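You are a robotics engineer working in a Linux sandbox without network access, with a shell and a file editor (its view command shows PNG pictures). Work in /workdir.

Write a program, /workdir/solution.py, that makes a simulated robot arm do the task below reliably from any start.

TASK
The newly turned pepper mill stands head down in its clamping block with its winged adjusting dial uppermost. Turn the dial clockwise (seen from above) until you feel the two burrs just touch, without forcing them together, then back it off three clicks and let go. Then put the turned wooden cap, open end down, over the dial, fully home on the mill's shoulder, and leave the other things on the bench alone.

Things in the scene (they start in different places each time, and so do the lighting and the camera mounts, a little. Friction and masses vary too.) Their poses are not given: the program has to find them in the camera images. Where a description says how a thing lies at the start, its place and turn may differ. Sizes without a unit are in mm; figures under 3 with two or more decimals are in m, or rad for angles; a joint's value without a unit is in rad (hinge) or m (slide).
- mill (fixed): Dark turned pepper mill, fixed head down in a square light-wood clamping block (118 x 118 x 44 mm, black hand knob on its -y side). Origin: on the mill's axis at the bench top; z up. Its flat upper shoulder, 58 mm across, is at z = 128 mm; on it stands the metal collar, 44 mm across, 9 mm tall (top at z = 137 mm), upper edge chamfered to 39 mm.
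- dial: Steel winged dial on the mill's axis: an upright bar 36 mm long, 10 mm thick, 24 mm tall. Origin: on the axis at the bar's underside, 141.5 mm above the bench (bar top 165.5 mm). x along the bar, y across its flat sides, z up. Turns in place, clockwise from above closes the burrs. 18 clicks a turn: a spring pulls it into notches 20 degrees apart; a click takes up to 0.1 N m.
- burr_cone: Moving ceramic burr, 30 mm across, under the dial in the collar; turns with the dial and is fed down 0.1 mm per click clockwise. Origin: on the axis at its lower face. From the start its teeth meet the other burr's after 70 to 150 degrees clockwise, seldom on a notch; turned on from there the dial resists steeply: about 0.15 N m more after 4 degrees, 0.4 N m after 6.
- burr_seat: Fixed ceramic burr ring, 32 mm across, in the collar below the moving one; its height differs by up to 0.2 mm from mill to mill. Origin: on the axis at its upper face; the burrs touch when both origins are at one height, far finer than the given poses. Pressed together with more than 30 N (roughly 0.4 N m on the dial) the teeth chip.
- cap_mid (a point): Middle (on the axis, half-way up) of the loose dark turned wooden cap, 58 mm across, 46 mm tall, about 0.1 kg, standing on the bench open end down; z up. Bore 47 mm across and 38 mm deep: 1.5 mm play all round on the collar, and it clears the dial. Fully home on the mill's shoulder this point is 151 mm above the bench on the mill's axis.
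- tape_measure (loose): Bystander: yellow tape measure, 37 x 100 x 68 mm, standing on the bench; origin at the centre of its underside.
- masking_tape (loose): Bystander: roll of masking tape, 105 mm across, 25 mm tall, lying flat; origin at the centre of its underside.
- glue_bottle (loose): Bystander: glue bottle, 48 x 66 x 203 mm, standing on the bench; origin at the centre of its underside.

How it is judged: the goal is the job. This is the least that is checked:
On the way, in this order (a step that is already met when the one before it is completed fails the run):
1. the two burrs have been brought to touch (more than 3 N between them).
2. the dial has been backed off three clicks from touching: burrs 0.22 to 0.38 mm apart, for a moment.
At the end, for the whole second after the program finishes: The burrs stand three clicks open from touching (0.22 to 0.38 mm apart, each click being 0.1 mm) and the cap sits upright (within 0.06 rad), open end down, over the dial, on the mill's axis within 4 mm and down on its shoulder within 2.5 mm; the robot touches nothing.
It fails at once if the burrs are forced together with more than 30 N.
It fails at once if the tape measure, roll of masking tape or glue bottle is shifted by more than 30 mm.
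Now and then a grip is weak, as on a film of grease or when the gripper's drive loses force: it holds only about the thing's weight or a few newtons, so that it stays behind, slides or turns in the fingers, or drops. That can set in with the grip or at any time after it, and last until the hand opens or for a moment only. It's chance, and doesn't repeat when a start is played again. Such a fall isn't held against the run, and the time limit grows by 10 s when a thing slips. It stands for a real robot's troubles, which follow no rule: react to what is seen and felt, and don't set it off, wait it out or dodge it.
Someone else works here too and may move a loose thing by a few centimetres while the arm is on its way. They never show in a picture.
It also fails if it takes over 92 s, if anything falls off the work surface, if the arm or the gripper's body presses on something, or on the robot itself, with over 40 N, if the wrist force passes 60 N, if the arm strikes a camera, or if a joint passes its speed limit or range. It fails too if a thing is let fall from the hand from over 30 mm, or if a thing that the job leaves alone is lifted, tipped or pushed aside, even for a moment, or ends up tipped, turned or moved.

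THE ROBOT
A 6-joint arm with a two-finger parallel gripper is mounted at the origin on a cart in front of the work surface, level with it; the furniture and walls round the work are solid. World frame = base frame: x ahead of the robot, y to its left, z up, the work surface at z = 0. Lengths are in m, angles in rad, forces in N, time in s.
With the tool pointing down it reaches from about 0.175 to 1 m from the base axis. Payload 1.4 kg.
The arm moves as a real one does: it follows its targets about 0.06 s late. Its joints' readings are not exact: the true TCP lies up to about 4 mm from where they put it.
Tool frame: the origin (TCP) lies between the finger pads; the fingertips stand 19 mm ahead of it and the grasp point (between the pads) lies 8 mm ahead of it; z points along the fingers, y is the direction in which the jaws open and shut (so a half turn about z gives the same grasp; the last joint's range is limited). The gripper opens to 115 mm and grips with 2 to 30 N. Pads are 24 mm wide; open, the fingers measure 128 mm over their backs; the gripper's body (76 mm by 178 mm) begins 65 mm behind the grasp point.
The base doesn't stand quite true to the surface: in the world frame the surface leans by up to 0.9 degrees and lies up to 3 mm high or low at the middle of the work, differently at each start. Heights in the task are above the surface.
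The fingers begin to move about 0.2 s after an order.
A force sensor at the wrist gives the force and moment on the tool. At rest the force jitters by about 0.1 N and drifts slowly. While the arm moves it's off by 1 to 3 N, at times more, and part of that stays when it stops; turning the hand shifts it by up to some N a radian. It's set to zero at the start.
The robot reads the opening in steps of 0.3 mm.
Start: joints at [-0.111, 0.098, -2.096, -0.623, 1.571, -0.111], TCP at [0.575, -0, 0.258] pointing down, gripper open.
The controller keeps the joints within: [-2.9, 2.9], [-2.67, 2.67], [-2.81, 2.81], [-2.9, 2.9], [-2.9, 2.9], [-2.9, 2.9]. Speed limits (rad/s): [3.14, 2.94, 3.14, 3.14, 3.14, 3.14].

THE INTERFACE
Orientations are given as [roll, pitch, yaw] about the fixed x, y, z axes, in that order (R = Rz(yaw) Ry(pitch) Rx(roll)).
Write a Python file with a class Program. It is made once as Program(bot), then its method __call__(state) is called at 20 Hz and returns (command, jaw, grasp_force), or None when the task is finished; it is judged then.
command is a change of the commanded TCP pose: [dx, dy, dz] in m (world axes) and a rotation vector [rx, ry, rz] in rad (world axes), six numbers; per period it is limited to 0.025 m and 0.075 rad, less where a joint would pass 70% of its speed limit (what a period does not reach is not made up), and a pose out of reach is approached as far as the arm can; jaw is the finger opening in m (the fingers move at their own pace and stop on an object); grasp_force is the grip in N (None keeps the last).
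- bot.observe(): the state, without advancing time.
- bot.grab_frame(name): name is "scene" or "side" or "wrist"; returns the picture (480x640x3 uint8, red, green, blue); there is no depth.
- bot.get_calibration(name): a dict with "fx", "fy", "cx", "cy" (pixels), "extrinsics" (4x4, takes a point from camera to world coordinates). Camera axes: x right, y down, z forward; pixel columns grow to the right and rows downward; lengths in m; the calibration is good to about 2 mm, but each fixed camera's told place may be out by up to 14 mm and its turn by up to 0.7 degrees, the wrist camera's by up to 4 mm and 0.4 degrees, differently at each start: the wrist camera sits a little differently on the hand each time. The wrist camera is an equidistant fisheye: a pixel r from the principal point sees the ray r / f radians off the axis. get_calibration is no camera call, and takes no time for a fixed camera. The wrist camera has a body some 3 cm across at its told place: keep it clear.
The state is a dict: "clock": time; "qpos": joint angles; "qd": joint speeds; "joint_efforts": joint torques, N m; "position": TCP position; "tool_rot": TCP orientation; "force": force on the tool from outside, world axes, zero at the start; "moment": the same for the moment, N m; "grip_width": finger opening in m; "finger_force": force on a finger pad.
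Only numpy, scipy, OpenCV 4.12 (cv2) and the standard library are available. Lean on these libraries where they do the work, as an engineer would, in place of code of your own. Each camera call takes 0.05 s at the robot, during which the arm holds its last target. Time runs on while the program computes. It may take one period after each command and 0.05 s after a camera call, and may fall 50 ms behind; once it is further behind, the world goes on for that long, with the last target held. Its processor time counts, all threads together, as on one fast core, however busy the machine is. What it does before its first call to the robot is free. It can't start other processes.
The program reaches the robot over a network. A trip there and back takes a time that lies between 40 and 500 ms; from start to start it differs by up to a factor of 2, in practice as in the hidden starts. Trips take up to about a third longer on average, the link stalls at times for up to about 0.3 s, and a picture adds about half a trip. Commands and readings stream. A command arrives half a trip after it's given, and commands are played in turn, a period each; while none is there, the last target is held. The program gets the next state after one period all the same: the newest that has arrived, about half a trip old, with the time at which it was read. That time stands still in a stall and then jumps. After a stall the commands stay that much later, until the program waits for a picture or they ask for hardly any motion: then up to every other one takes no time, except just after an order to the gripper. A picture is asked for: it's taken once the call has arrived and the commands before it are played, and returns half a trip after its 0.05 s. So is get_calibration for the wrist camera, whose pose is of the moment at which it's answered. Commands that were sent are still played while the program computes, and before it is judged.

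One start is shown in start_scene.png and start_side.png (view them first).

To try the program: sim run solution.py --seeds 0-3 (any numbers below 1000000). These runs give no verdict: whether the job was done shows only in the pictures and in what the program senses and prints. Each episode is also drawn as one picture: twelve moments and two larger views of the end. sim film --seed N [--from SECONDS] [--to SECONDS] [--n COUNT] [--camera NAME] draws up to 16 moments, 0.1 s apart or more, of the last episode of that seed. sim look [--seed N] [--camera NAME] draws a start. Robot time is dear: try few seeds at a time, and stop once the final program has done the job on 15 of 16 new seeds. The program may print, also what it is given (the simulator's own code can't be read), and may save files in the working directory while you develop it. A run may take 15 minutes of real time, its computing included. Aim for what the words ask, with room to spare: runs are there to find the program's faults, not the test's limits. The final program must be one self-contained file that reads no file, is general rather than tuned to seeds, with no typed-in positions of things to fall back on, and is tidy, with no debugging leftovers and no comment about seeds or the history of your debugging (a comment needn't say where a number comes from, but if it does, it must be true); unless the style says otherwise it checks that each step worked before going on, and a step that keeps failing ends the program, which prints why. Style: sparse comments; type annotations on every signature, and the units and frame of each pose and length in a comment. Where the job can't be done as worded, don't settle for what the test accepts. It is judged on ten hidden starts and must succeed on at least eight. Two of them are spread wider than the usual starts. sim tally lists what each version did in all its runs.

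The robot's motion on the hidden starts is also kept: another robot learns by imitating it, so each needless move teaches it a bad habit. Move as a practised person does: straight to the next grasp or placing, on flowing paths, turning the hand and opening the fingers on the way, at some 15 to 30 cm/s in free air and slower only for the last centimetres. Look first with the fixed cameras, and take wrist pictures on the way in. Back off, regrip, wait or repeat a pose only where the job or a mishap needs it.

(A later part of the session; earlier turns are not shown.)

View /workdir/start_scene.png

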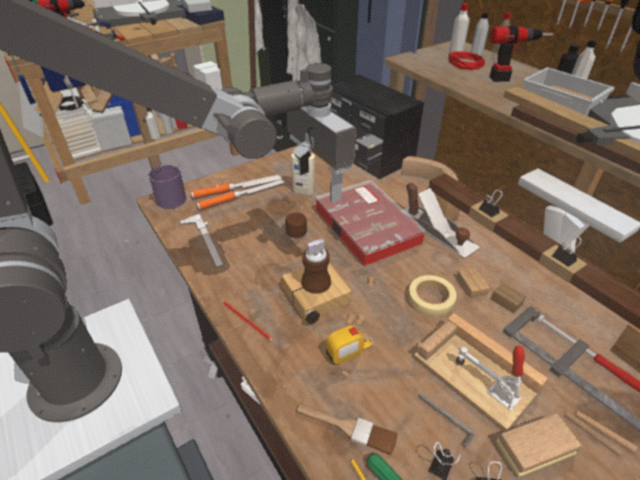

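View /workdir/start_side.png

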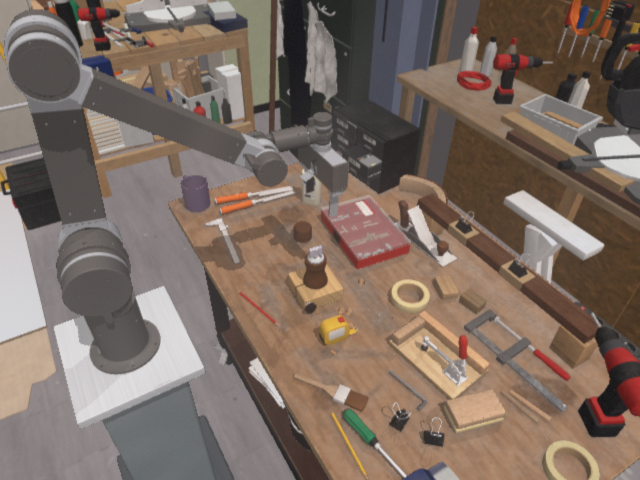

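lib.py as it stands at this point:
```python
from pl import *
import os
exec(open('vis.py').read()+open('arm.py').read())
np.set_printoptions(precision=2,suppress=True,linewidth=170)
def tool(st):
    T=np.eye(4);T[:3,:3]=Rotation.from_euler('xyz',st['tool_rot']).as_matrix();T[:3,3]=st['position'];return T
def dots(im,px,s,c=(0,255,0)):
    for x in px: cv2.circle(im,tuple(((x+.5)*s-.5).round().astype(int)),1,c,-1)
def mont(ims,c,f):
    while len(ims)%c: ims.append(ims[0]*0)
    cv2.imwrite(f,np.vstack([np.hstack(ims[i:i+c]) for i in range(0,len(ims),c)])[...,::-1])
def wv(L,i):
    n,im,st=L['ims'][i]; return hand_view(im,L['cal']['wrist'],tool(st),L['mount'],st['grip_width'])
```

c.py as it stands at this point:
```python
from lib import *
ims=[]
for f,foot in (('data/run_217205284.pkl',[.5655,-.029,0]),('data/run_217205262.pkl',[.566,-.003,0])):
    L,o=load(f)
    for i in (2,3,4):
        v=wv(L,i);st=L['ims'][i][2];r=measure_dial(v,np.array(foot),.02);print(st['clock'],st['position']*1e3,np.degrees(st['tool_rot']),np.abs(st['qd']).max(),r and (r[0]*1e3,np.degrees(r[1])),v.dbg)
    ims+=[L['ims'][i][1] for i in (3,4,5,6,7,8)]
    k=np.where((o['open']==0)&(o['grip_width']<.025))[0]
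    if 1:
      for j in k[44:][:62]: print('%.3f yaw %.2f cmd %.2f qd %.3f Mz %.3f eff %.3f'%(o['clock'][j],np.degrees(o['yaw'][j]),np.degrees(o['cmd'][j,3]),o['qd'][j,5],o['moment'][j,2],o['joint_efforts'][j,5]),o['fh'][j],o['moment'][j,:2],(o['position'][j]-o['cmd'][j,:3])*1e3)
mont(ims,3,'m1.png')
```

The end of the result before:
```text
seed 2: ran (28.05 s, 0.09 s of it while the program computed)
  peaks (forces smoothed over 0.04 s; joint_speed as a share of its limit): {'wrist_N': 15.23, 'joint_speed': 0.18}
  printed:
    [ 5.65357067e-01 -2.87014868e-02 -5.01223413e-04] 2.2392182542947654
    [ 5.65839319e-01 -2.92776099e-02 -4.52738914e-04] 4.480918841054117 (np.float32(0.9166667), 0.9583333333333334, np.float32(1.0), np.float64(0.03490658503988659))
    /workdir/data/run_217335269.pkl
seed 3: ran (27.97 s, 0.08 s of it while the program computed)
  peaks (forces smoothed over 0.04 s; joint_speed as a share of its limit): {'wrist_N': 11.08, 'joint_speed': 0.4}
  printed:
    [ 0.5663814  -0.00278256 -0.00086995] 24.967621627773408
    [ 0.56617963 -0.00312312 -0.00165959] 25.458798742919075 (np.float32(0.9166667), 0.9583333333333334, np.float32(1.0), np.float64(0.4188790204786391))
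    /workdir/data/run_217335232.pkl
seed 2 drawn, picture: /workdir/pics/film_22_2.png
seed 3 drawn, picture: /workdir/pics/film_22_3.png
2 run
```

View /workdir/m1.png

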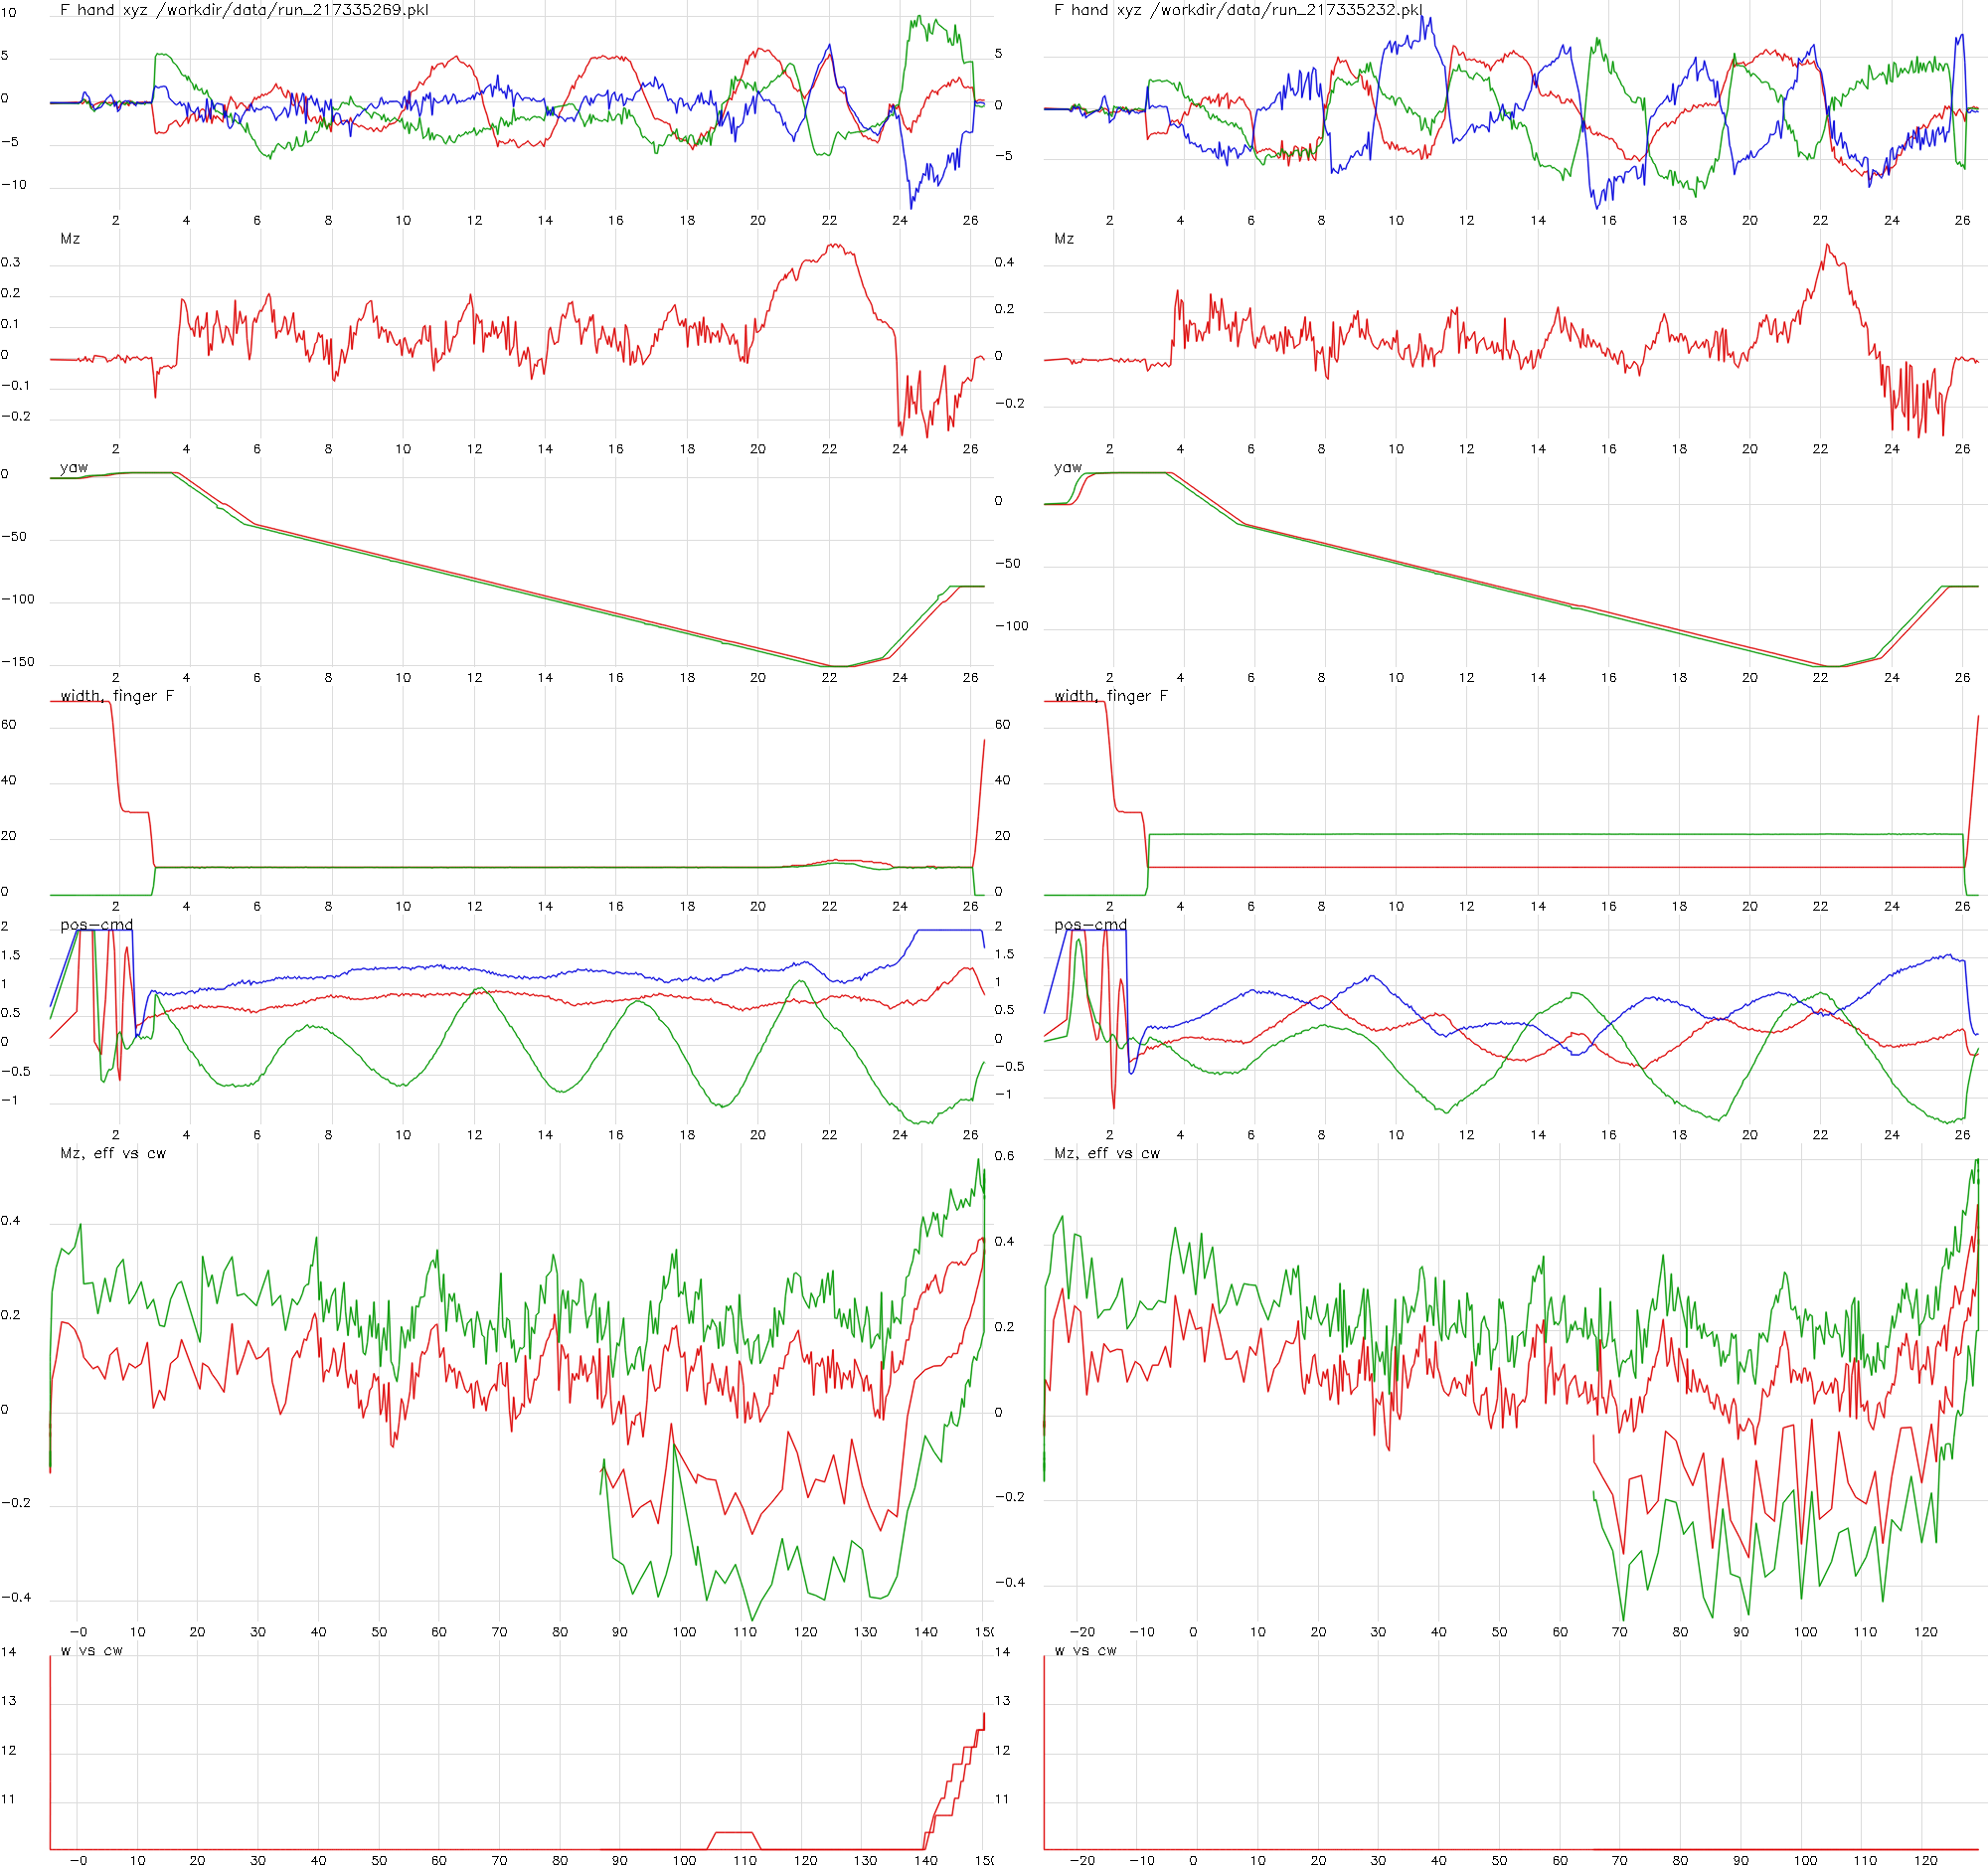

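```bash
cd /workdir; cat > c.py <<'E'
from lib import *
P=[]
for f in ('data/run_217335269.pkl','data/run_217335232.pkl','data/run_217283666.pkl'):
    L,o=load(f)
    k=np.where((o['open']==0)&(o['grip_width']<.015))[0]
    a=np.degrees(o['yaw'][k[0]]-o['yaw'][k]);k=k[:a.argmax()];a=a[:len(k)];m=a>1;k=k[m];a=a[m]
    a=a-np.degrees((o['grip_width'][k]-o['grip_width'][k[0]])/.022)
    M=o['moment'][k,2];E=o['joint_efforts'][k,5]
    def res(M,sg):
        r=np.zeros(len(a))
        for i in range(len(a)):
            old=a<a[i]-10
            if a[i]>55:
                w=np.exp(-.5*(((a[old]-a[i]+10)%20-10)/sg)**2);r[i]=M[i]-w@M[old]/w.sum()
        return r
    av=lambda r,n:np.convolve(r,np.ones(n)/n)[:len(r)]
    free=(a>60)&(a<a.max()-14)
    for sg in(.7,1,1.5): print(sg,[ (round(av(res(x,sg),n)[free].std(),3),round(av(res(x,sg),n)[free].max(),3)) for x in (M,(M+E)/2) for n in(1,3,4)])
    ph=np.arange(-10,10,.25);d=(a[a<a.max()-10,None]-ph+10)%20-10;Mf=M[a<a.max()-10]
    sc=[np.corrcoef(Mf,(x*np.exp(-.5*(x/3)**2)))[0,1] for x in d.T];print('notch',ph[np.argmax(sc)],max(sc))
    P.append(panel(a,[M,av(res(M,1),3)],f,1800,400))
cv2.imwrite('m1.png',np.vstack(P))
ims=[]
for f,foot in (('data/run_217205284.pkl',[.5655,-.029,0]),('data/run_217205262.pkl',[.566,-.003,0])):
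    L,o=load(f)
    for i in (5,6,7,8):
        v=wv(L,i);im=v.rgb;lg=np.log(im+4)
        c=(slice(170,410),slice(240,500))
        ims+=[cv2.resize(x[c],None,fx=1.8,fy=1.8) for x in ((255*(L['ims'][i][1]/255)**.55).astype(np.uint8),np.dstack([np.clip((lg[...,0]-lg[...,1]-.2)*500,0,255)]*3).astype(np.uint8))]
mont(ims,4,'m2.png')
E
python c.py
```

View /workdir/m1.png

View /workdir/m2.png

```text
0.7 [(np.float64(0.034), np.float64(0.101)), (np.float64(0.025), np.float64(0.063)), (np.float64(0.022), np.float64(0.054)), (np.float64(0.035), np.float64(0.08)), (np.float64(0.025), np.float64(0.063)), (np.float64(0.023), np.float64(0.048))]
1 [(np.float64(0.035), np.float64(0.095)), (np.float64(0.025), np.float64(0.062)), (np.float64(0.022), np.float64(0.053)), (np.float64(0.035), np.float64(0.076)), (np.float64(0.025), np.float64(0.061)), (np.float64(0.023), np.float64(0.047))]
1.5 [(np.float64(0.036), np.float64(0.081)), (np.float64(0.026), np.float64(0.063)), (np.float64(0.024), np.float64(0.054)), (np.float64(0.036), np.float64(0.076)), (np.float64(0.027), np.float64(0.061)), (np.float64(0.025), np.float64(0.047))]
notch 0.25 0.758034272245265
0.7 [(np.float64(0.04), np.float64(0.094)), (np.float64(0.03), np.float64(0.045)), (np.float64(0.028), np.float64(0.044)), (np.float64(0.039), np.float64(0.094)), (np.float64(0.029), np.float64(0.043)), (np.float64(0.026), np.float64(0.044))]
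1 [(np.float64(0.04), np.float64(0.093)), (np.float64(0.03), np.float64(0.046)), (np.float64(0.028), np.float64(0.048)), (np.float64(0.04), np.float64(0.091)), (np.float64(0.029), np.float64(0.046)), (np.float64(0.027), np.float64(0.044))]
1.5 [(np.float64(0.041), np.float64(0.094)), (np.float64(0.031), np.float64(0.055)), (np.float64(0.03), np.float64(0.057)), (np.float64(0.041), np.float64(0.089)), (np.float64(0.031), np.float64(0.056)), (np.float64(0.028), np.float64(0.054))]
notch -0.25 0.6613459715456455
0.7 [(np.float64(0.039), np.float64(0.078)), (np.float64(0.03), np.float64(0.047)), (np.float64(0.028), np.float64(0.032)), (np.float64(0.042), np.float64(0.067)), (np.float64(0.031), np.float64(0.043)), (np.float64(0.029), np.float64(0.036))]
1 [(np.float64(0.04), np.float64(0.077)), (np.float64(0.031), np.float64(0.047)), (np.float64(0.029), np.float64(0.032)), (np.float64(0.042), np.float64(0.066)), (np.float64(0.032), np.float64(0.042)), (np.float64(0.03), np.float64(0.036))]
1.5 [(np.float64(0.041), np.float64(0.078)), (np.float64(0.033), np.float64(0.048)), (np.float64(0.032), np.float64(0.033)), (np.float64(0.043), np.float64(0.066)), (np.float64(0.034), np.float64(0.042)), (np.float64(0.032), np.float64(0.037))]
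notch 0.25 0.8158971090903478
```

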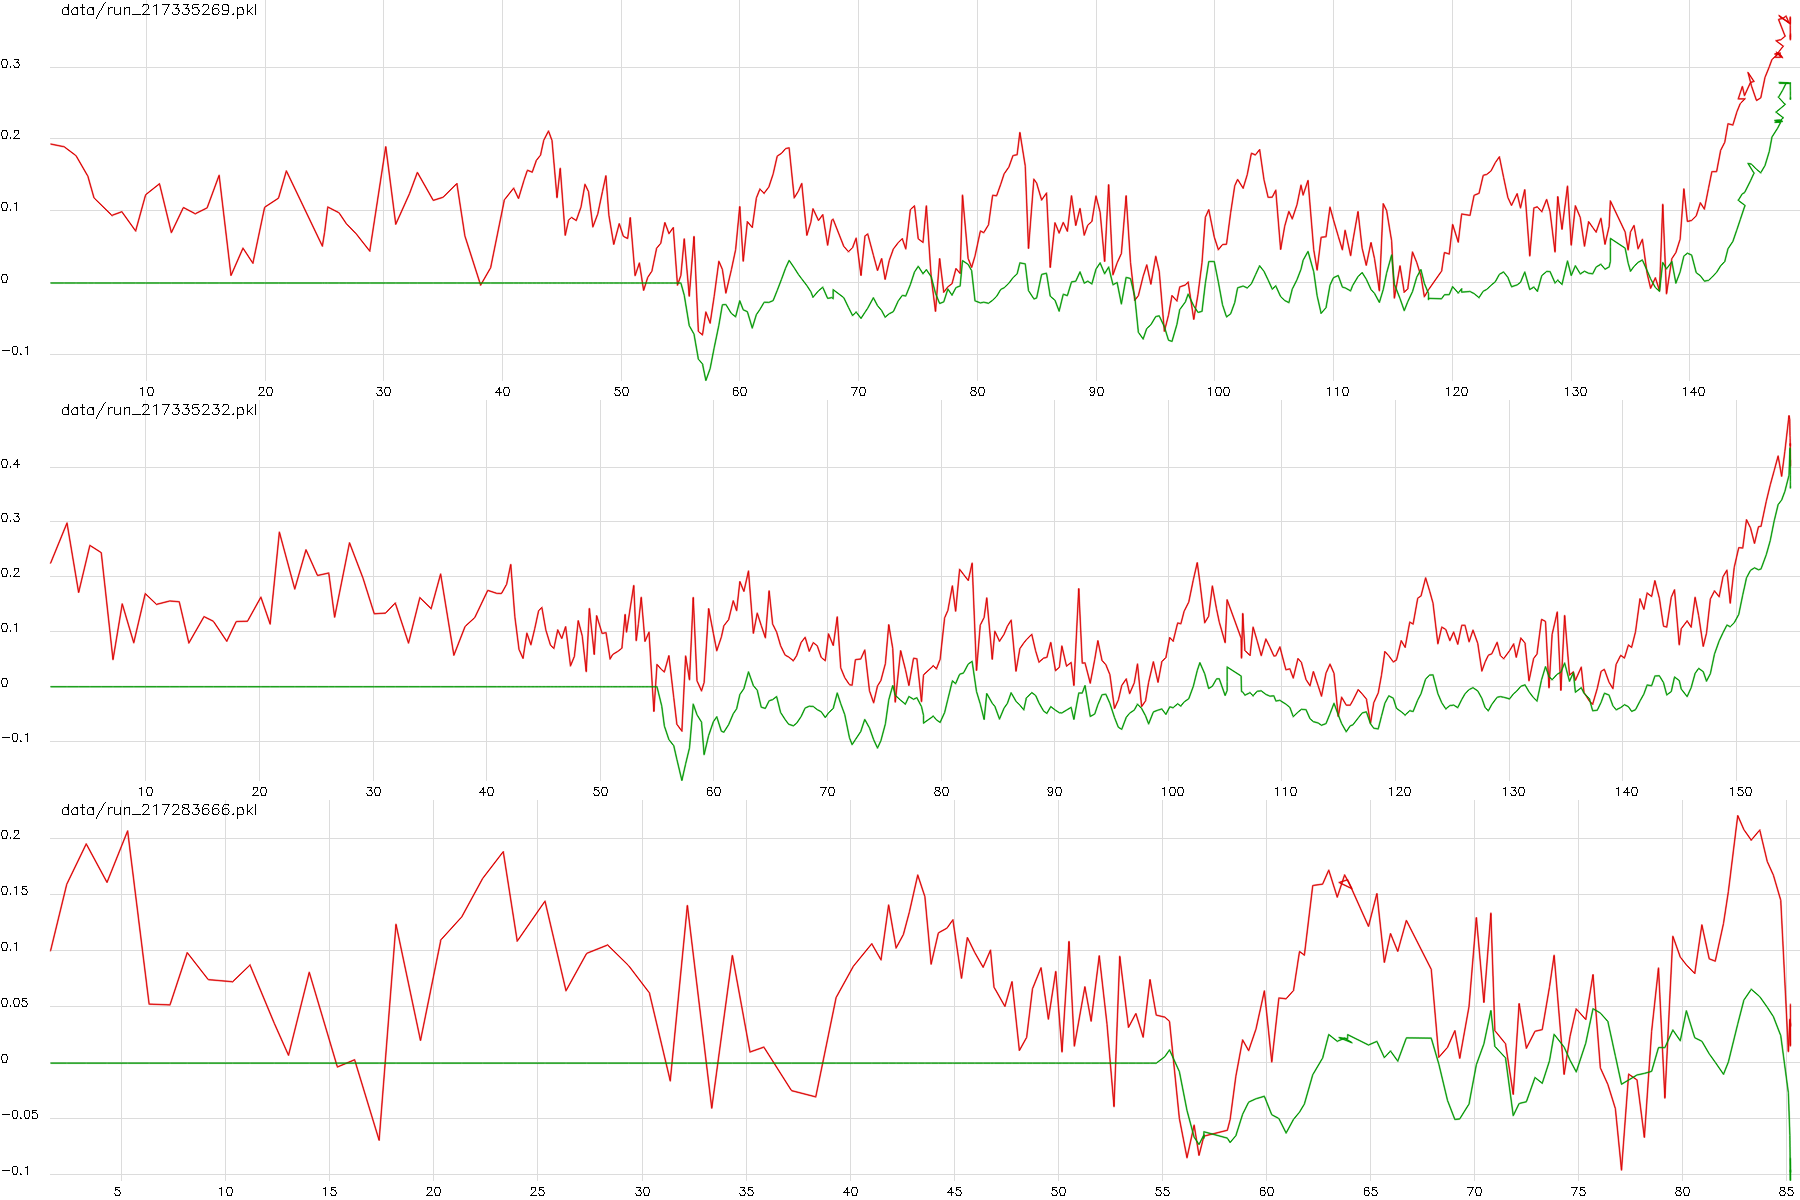

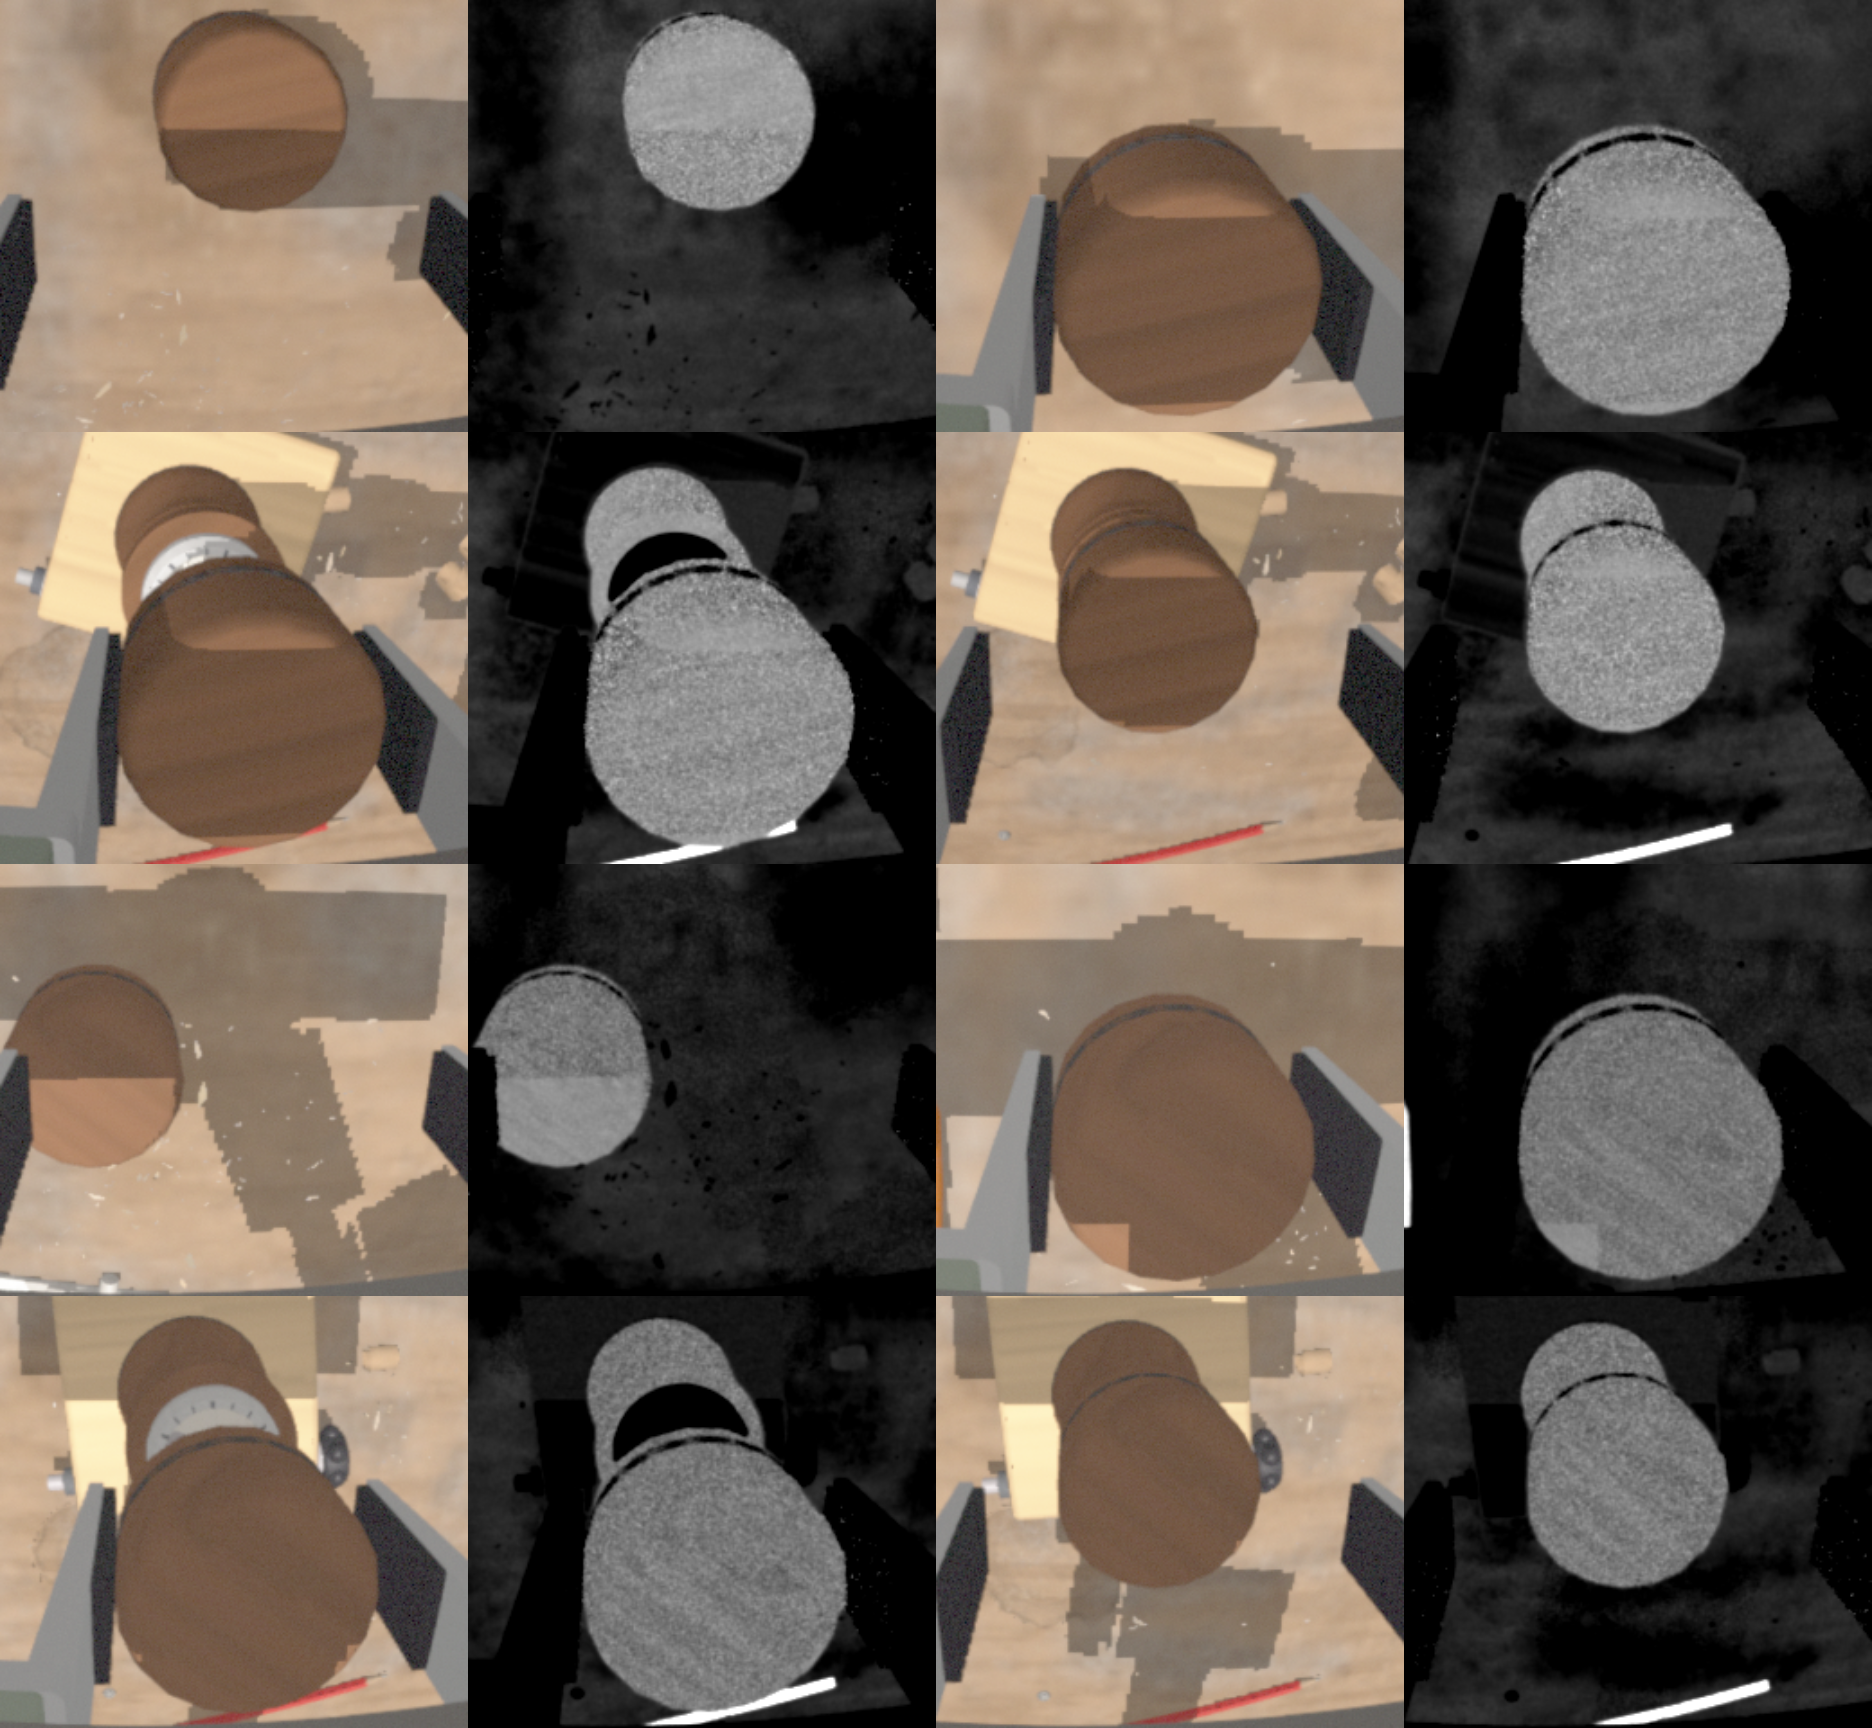

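```bash
cd /workdir; cat > c.py <<'E'
from lib import *
ims=[]
def tone(v):
    lg=np.log(v.rgb+4);rg=lg[...,0]-lg[...,1]
    b=v.project(grid(*SEARCH_AREA,.015));b=b[sample(v.clear,b)>.5];x=rg-np.median(sample(rg,b))
    return cv2.GaussianBlur(cv2.morphologyEx(200*np.clip(x,-.03,.25)*ramp(x,.6,.45),cv2.MORPH_CLOSE,np.ones((7,7))),(0,0),.7)
for ch in ((.003,.003),(.002,.002),(.0015,.004),(.004,.002)):
  CAP=rings((.029,0),(.029,.046-ch[0]),(.029-ch[1],.046));print(ch)
  for f,foot,cap in (('data/run_217205284.pkl',[.5655,-.029,0],[.594,.255,0]),('data/run_217205262.pkl',[.566,-.003,0],[.523,.308,0])):
    L,o=load(f)
    for i in (5,6,7,8):
        v=wv(L,i);st=L['ims'][i][2];T=tool(st)
        if i in(6,7):
            v.clear[200:400,280:470]=1
        g=np.array(cap if i<7 else st['position']-[0,0,.033] if i==7 else np.add(foot,[0,0,.128]))
        sh=lambda p:[(CAP-[0,0,.023])@Rotation.from_euler('y',p[3]).as_matrix().T+p[:3]+[0,0,.023]]
        p,q=fit_outline(v,tone(v),sh,np.r_[g,0],np.array([.01,.01,.004,.05]),(10,5,3))
        print(i,p[:3]*1e3,round(np.degrees(p[3]),1),round(q,2),(p[:3]-st['position'])*1e3)
        if ch==(.003,.003):
            im=cv2.resize((255*(L['ims'][i][1]/255)**.55).astype(np.uint8),None,fx=2,fy=2);s=sh(p)[0];dots(im,v.project(contour(v,s)[0]@s),2);ims.append(im[340:820,480:980])
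mont(ims,4,'m2.png')
E
python c.py
```

View /workdir/m2.png

```text
(0.003, 0.003)
5 [592.78 254.7   -4.35] 2.9 0.85 [  18.62  -10.58 -105.12]
6 [592.54 254.93   0.78] 2.2 0.86 [ -2.77  -0.51 -33.26]
7 [563.22 -30.76 177.28] 3.1 0.73 [ -3.09  -0.56 -33.75]
8 [562.52 -29.37 121.8 ] 2.0 0.73 [ -4.25   0.11 -90.29]
5 [515.95 312.24  -4.71] 0.9 0.91 [ -15.67   39.72 -104.83]
6 [515.15 307.97  -2.88] 1.7 0.76 [ -8.07  -0.23 -37.37]
7 [557.71  -3.55 169.52] 2.7 0.61 [ -8.59  -0.4  -38.31]
8 [564.    -3.66 121.67] 0.1 0.72 [ -2.64  -0.46 -89.6 ]
(0.002, 0.002)
5 [592.72 254.71  -5.31] 3.0 0.83 [  18.57  -10.57 -106.09]
6 [592.4  254.9   -0.29] 2.5 0.86 [ -2.91  -0.53 -34.33]
7 [563.02 -30.81 176.16] 3.5 0.75 [ -3.29  -0.61 -34.86]
8 [562.51 -29.36 120.8 ] 1.8 0.73 [ -4.26   0.12 -91.3 ]
5 [515.97 312.26  -5.52] 1.5 0.89 [ -15.64   39.75 -105.64]
6 [515.02 307.9   -3.98] 2.2 0.75 [ -8.21  -0.3  -38.48]
7 [557.5   -3.69 168.44] 2.6 0.64 [ -8.8   -0.54 -39.4 ]
8 [564.09  -3.67 120.69] -0.2 0.7 [ -2.55  -0.46 -90.59]
(0.0015, 0.004)
5 [592.66 254.69  -5.92] 3.0 0.85 [  18.5   -10.59 -106.69]
6 [592.32 254.92  -0.8 ] 2.8 0.84 [ -2.98  -0.52 -34.84]
7 [562.94 -30.84 175.56] 3.7 0.75 [ -3.37  -0.64 -35.46]
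8 [562.48 -29.36 120.32] 1.9 0.72 [ -4.29   0.12 -91.77]
5 [515.79 312.27  -6.28] 1.5 0.91 [ -15.83   39.75 -106.4 ]
6 [514.9  307.9   -4.54] 2.4 0.8 [ -8.33  -0.3  -39.03]
7 [557.37  -3.68 167.81] 3.0 0.64 [ -8.93  -0.52 -40.02]
8 [564.11  -3.65 120.26] -0.3 0.72 [ -2.53  -0.45 -91.02]
(0.004, 0.002)
5 [592.9  254.72  -3.29] 2.6 0.83 [  18.75  -10.56 -104.06]
6 [592.61 254.95   1.02] 2.1 0.89 [ -2.69  -0.49 -33.02]
7 [563.28 -30.78 177.74] 3.0 0.78 [ -3.02  -0.58 -33.28]
8 [562.56 -29.39 122.67] 1.7 0.73 [ -4.22   0.1  -89.42]
5 [515.85 312.2   -4.34] 0.4 0.91 [ -15.77   39.68 -104.46]
6 [515.32 308.01  -2.48] 1.7 0.83 [ -7.91  -0.19 -36.97]
7 [557.93  -3.46 170.15] 2.5 0.65 [ -8.37  -0.3  -37.68]
8 [564.25  -3.64 122.6 ] -1.1 0.7 [ -2.4   -0.44 -88.67]
```

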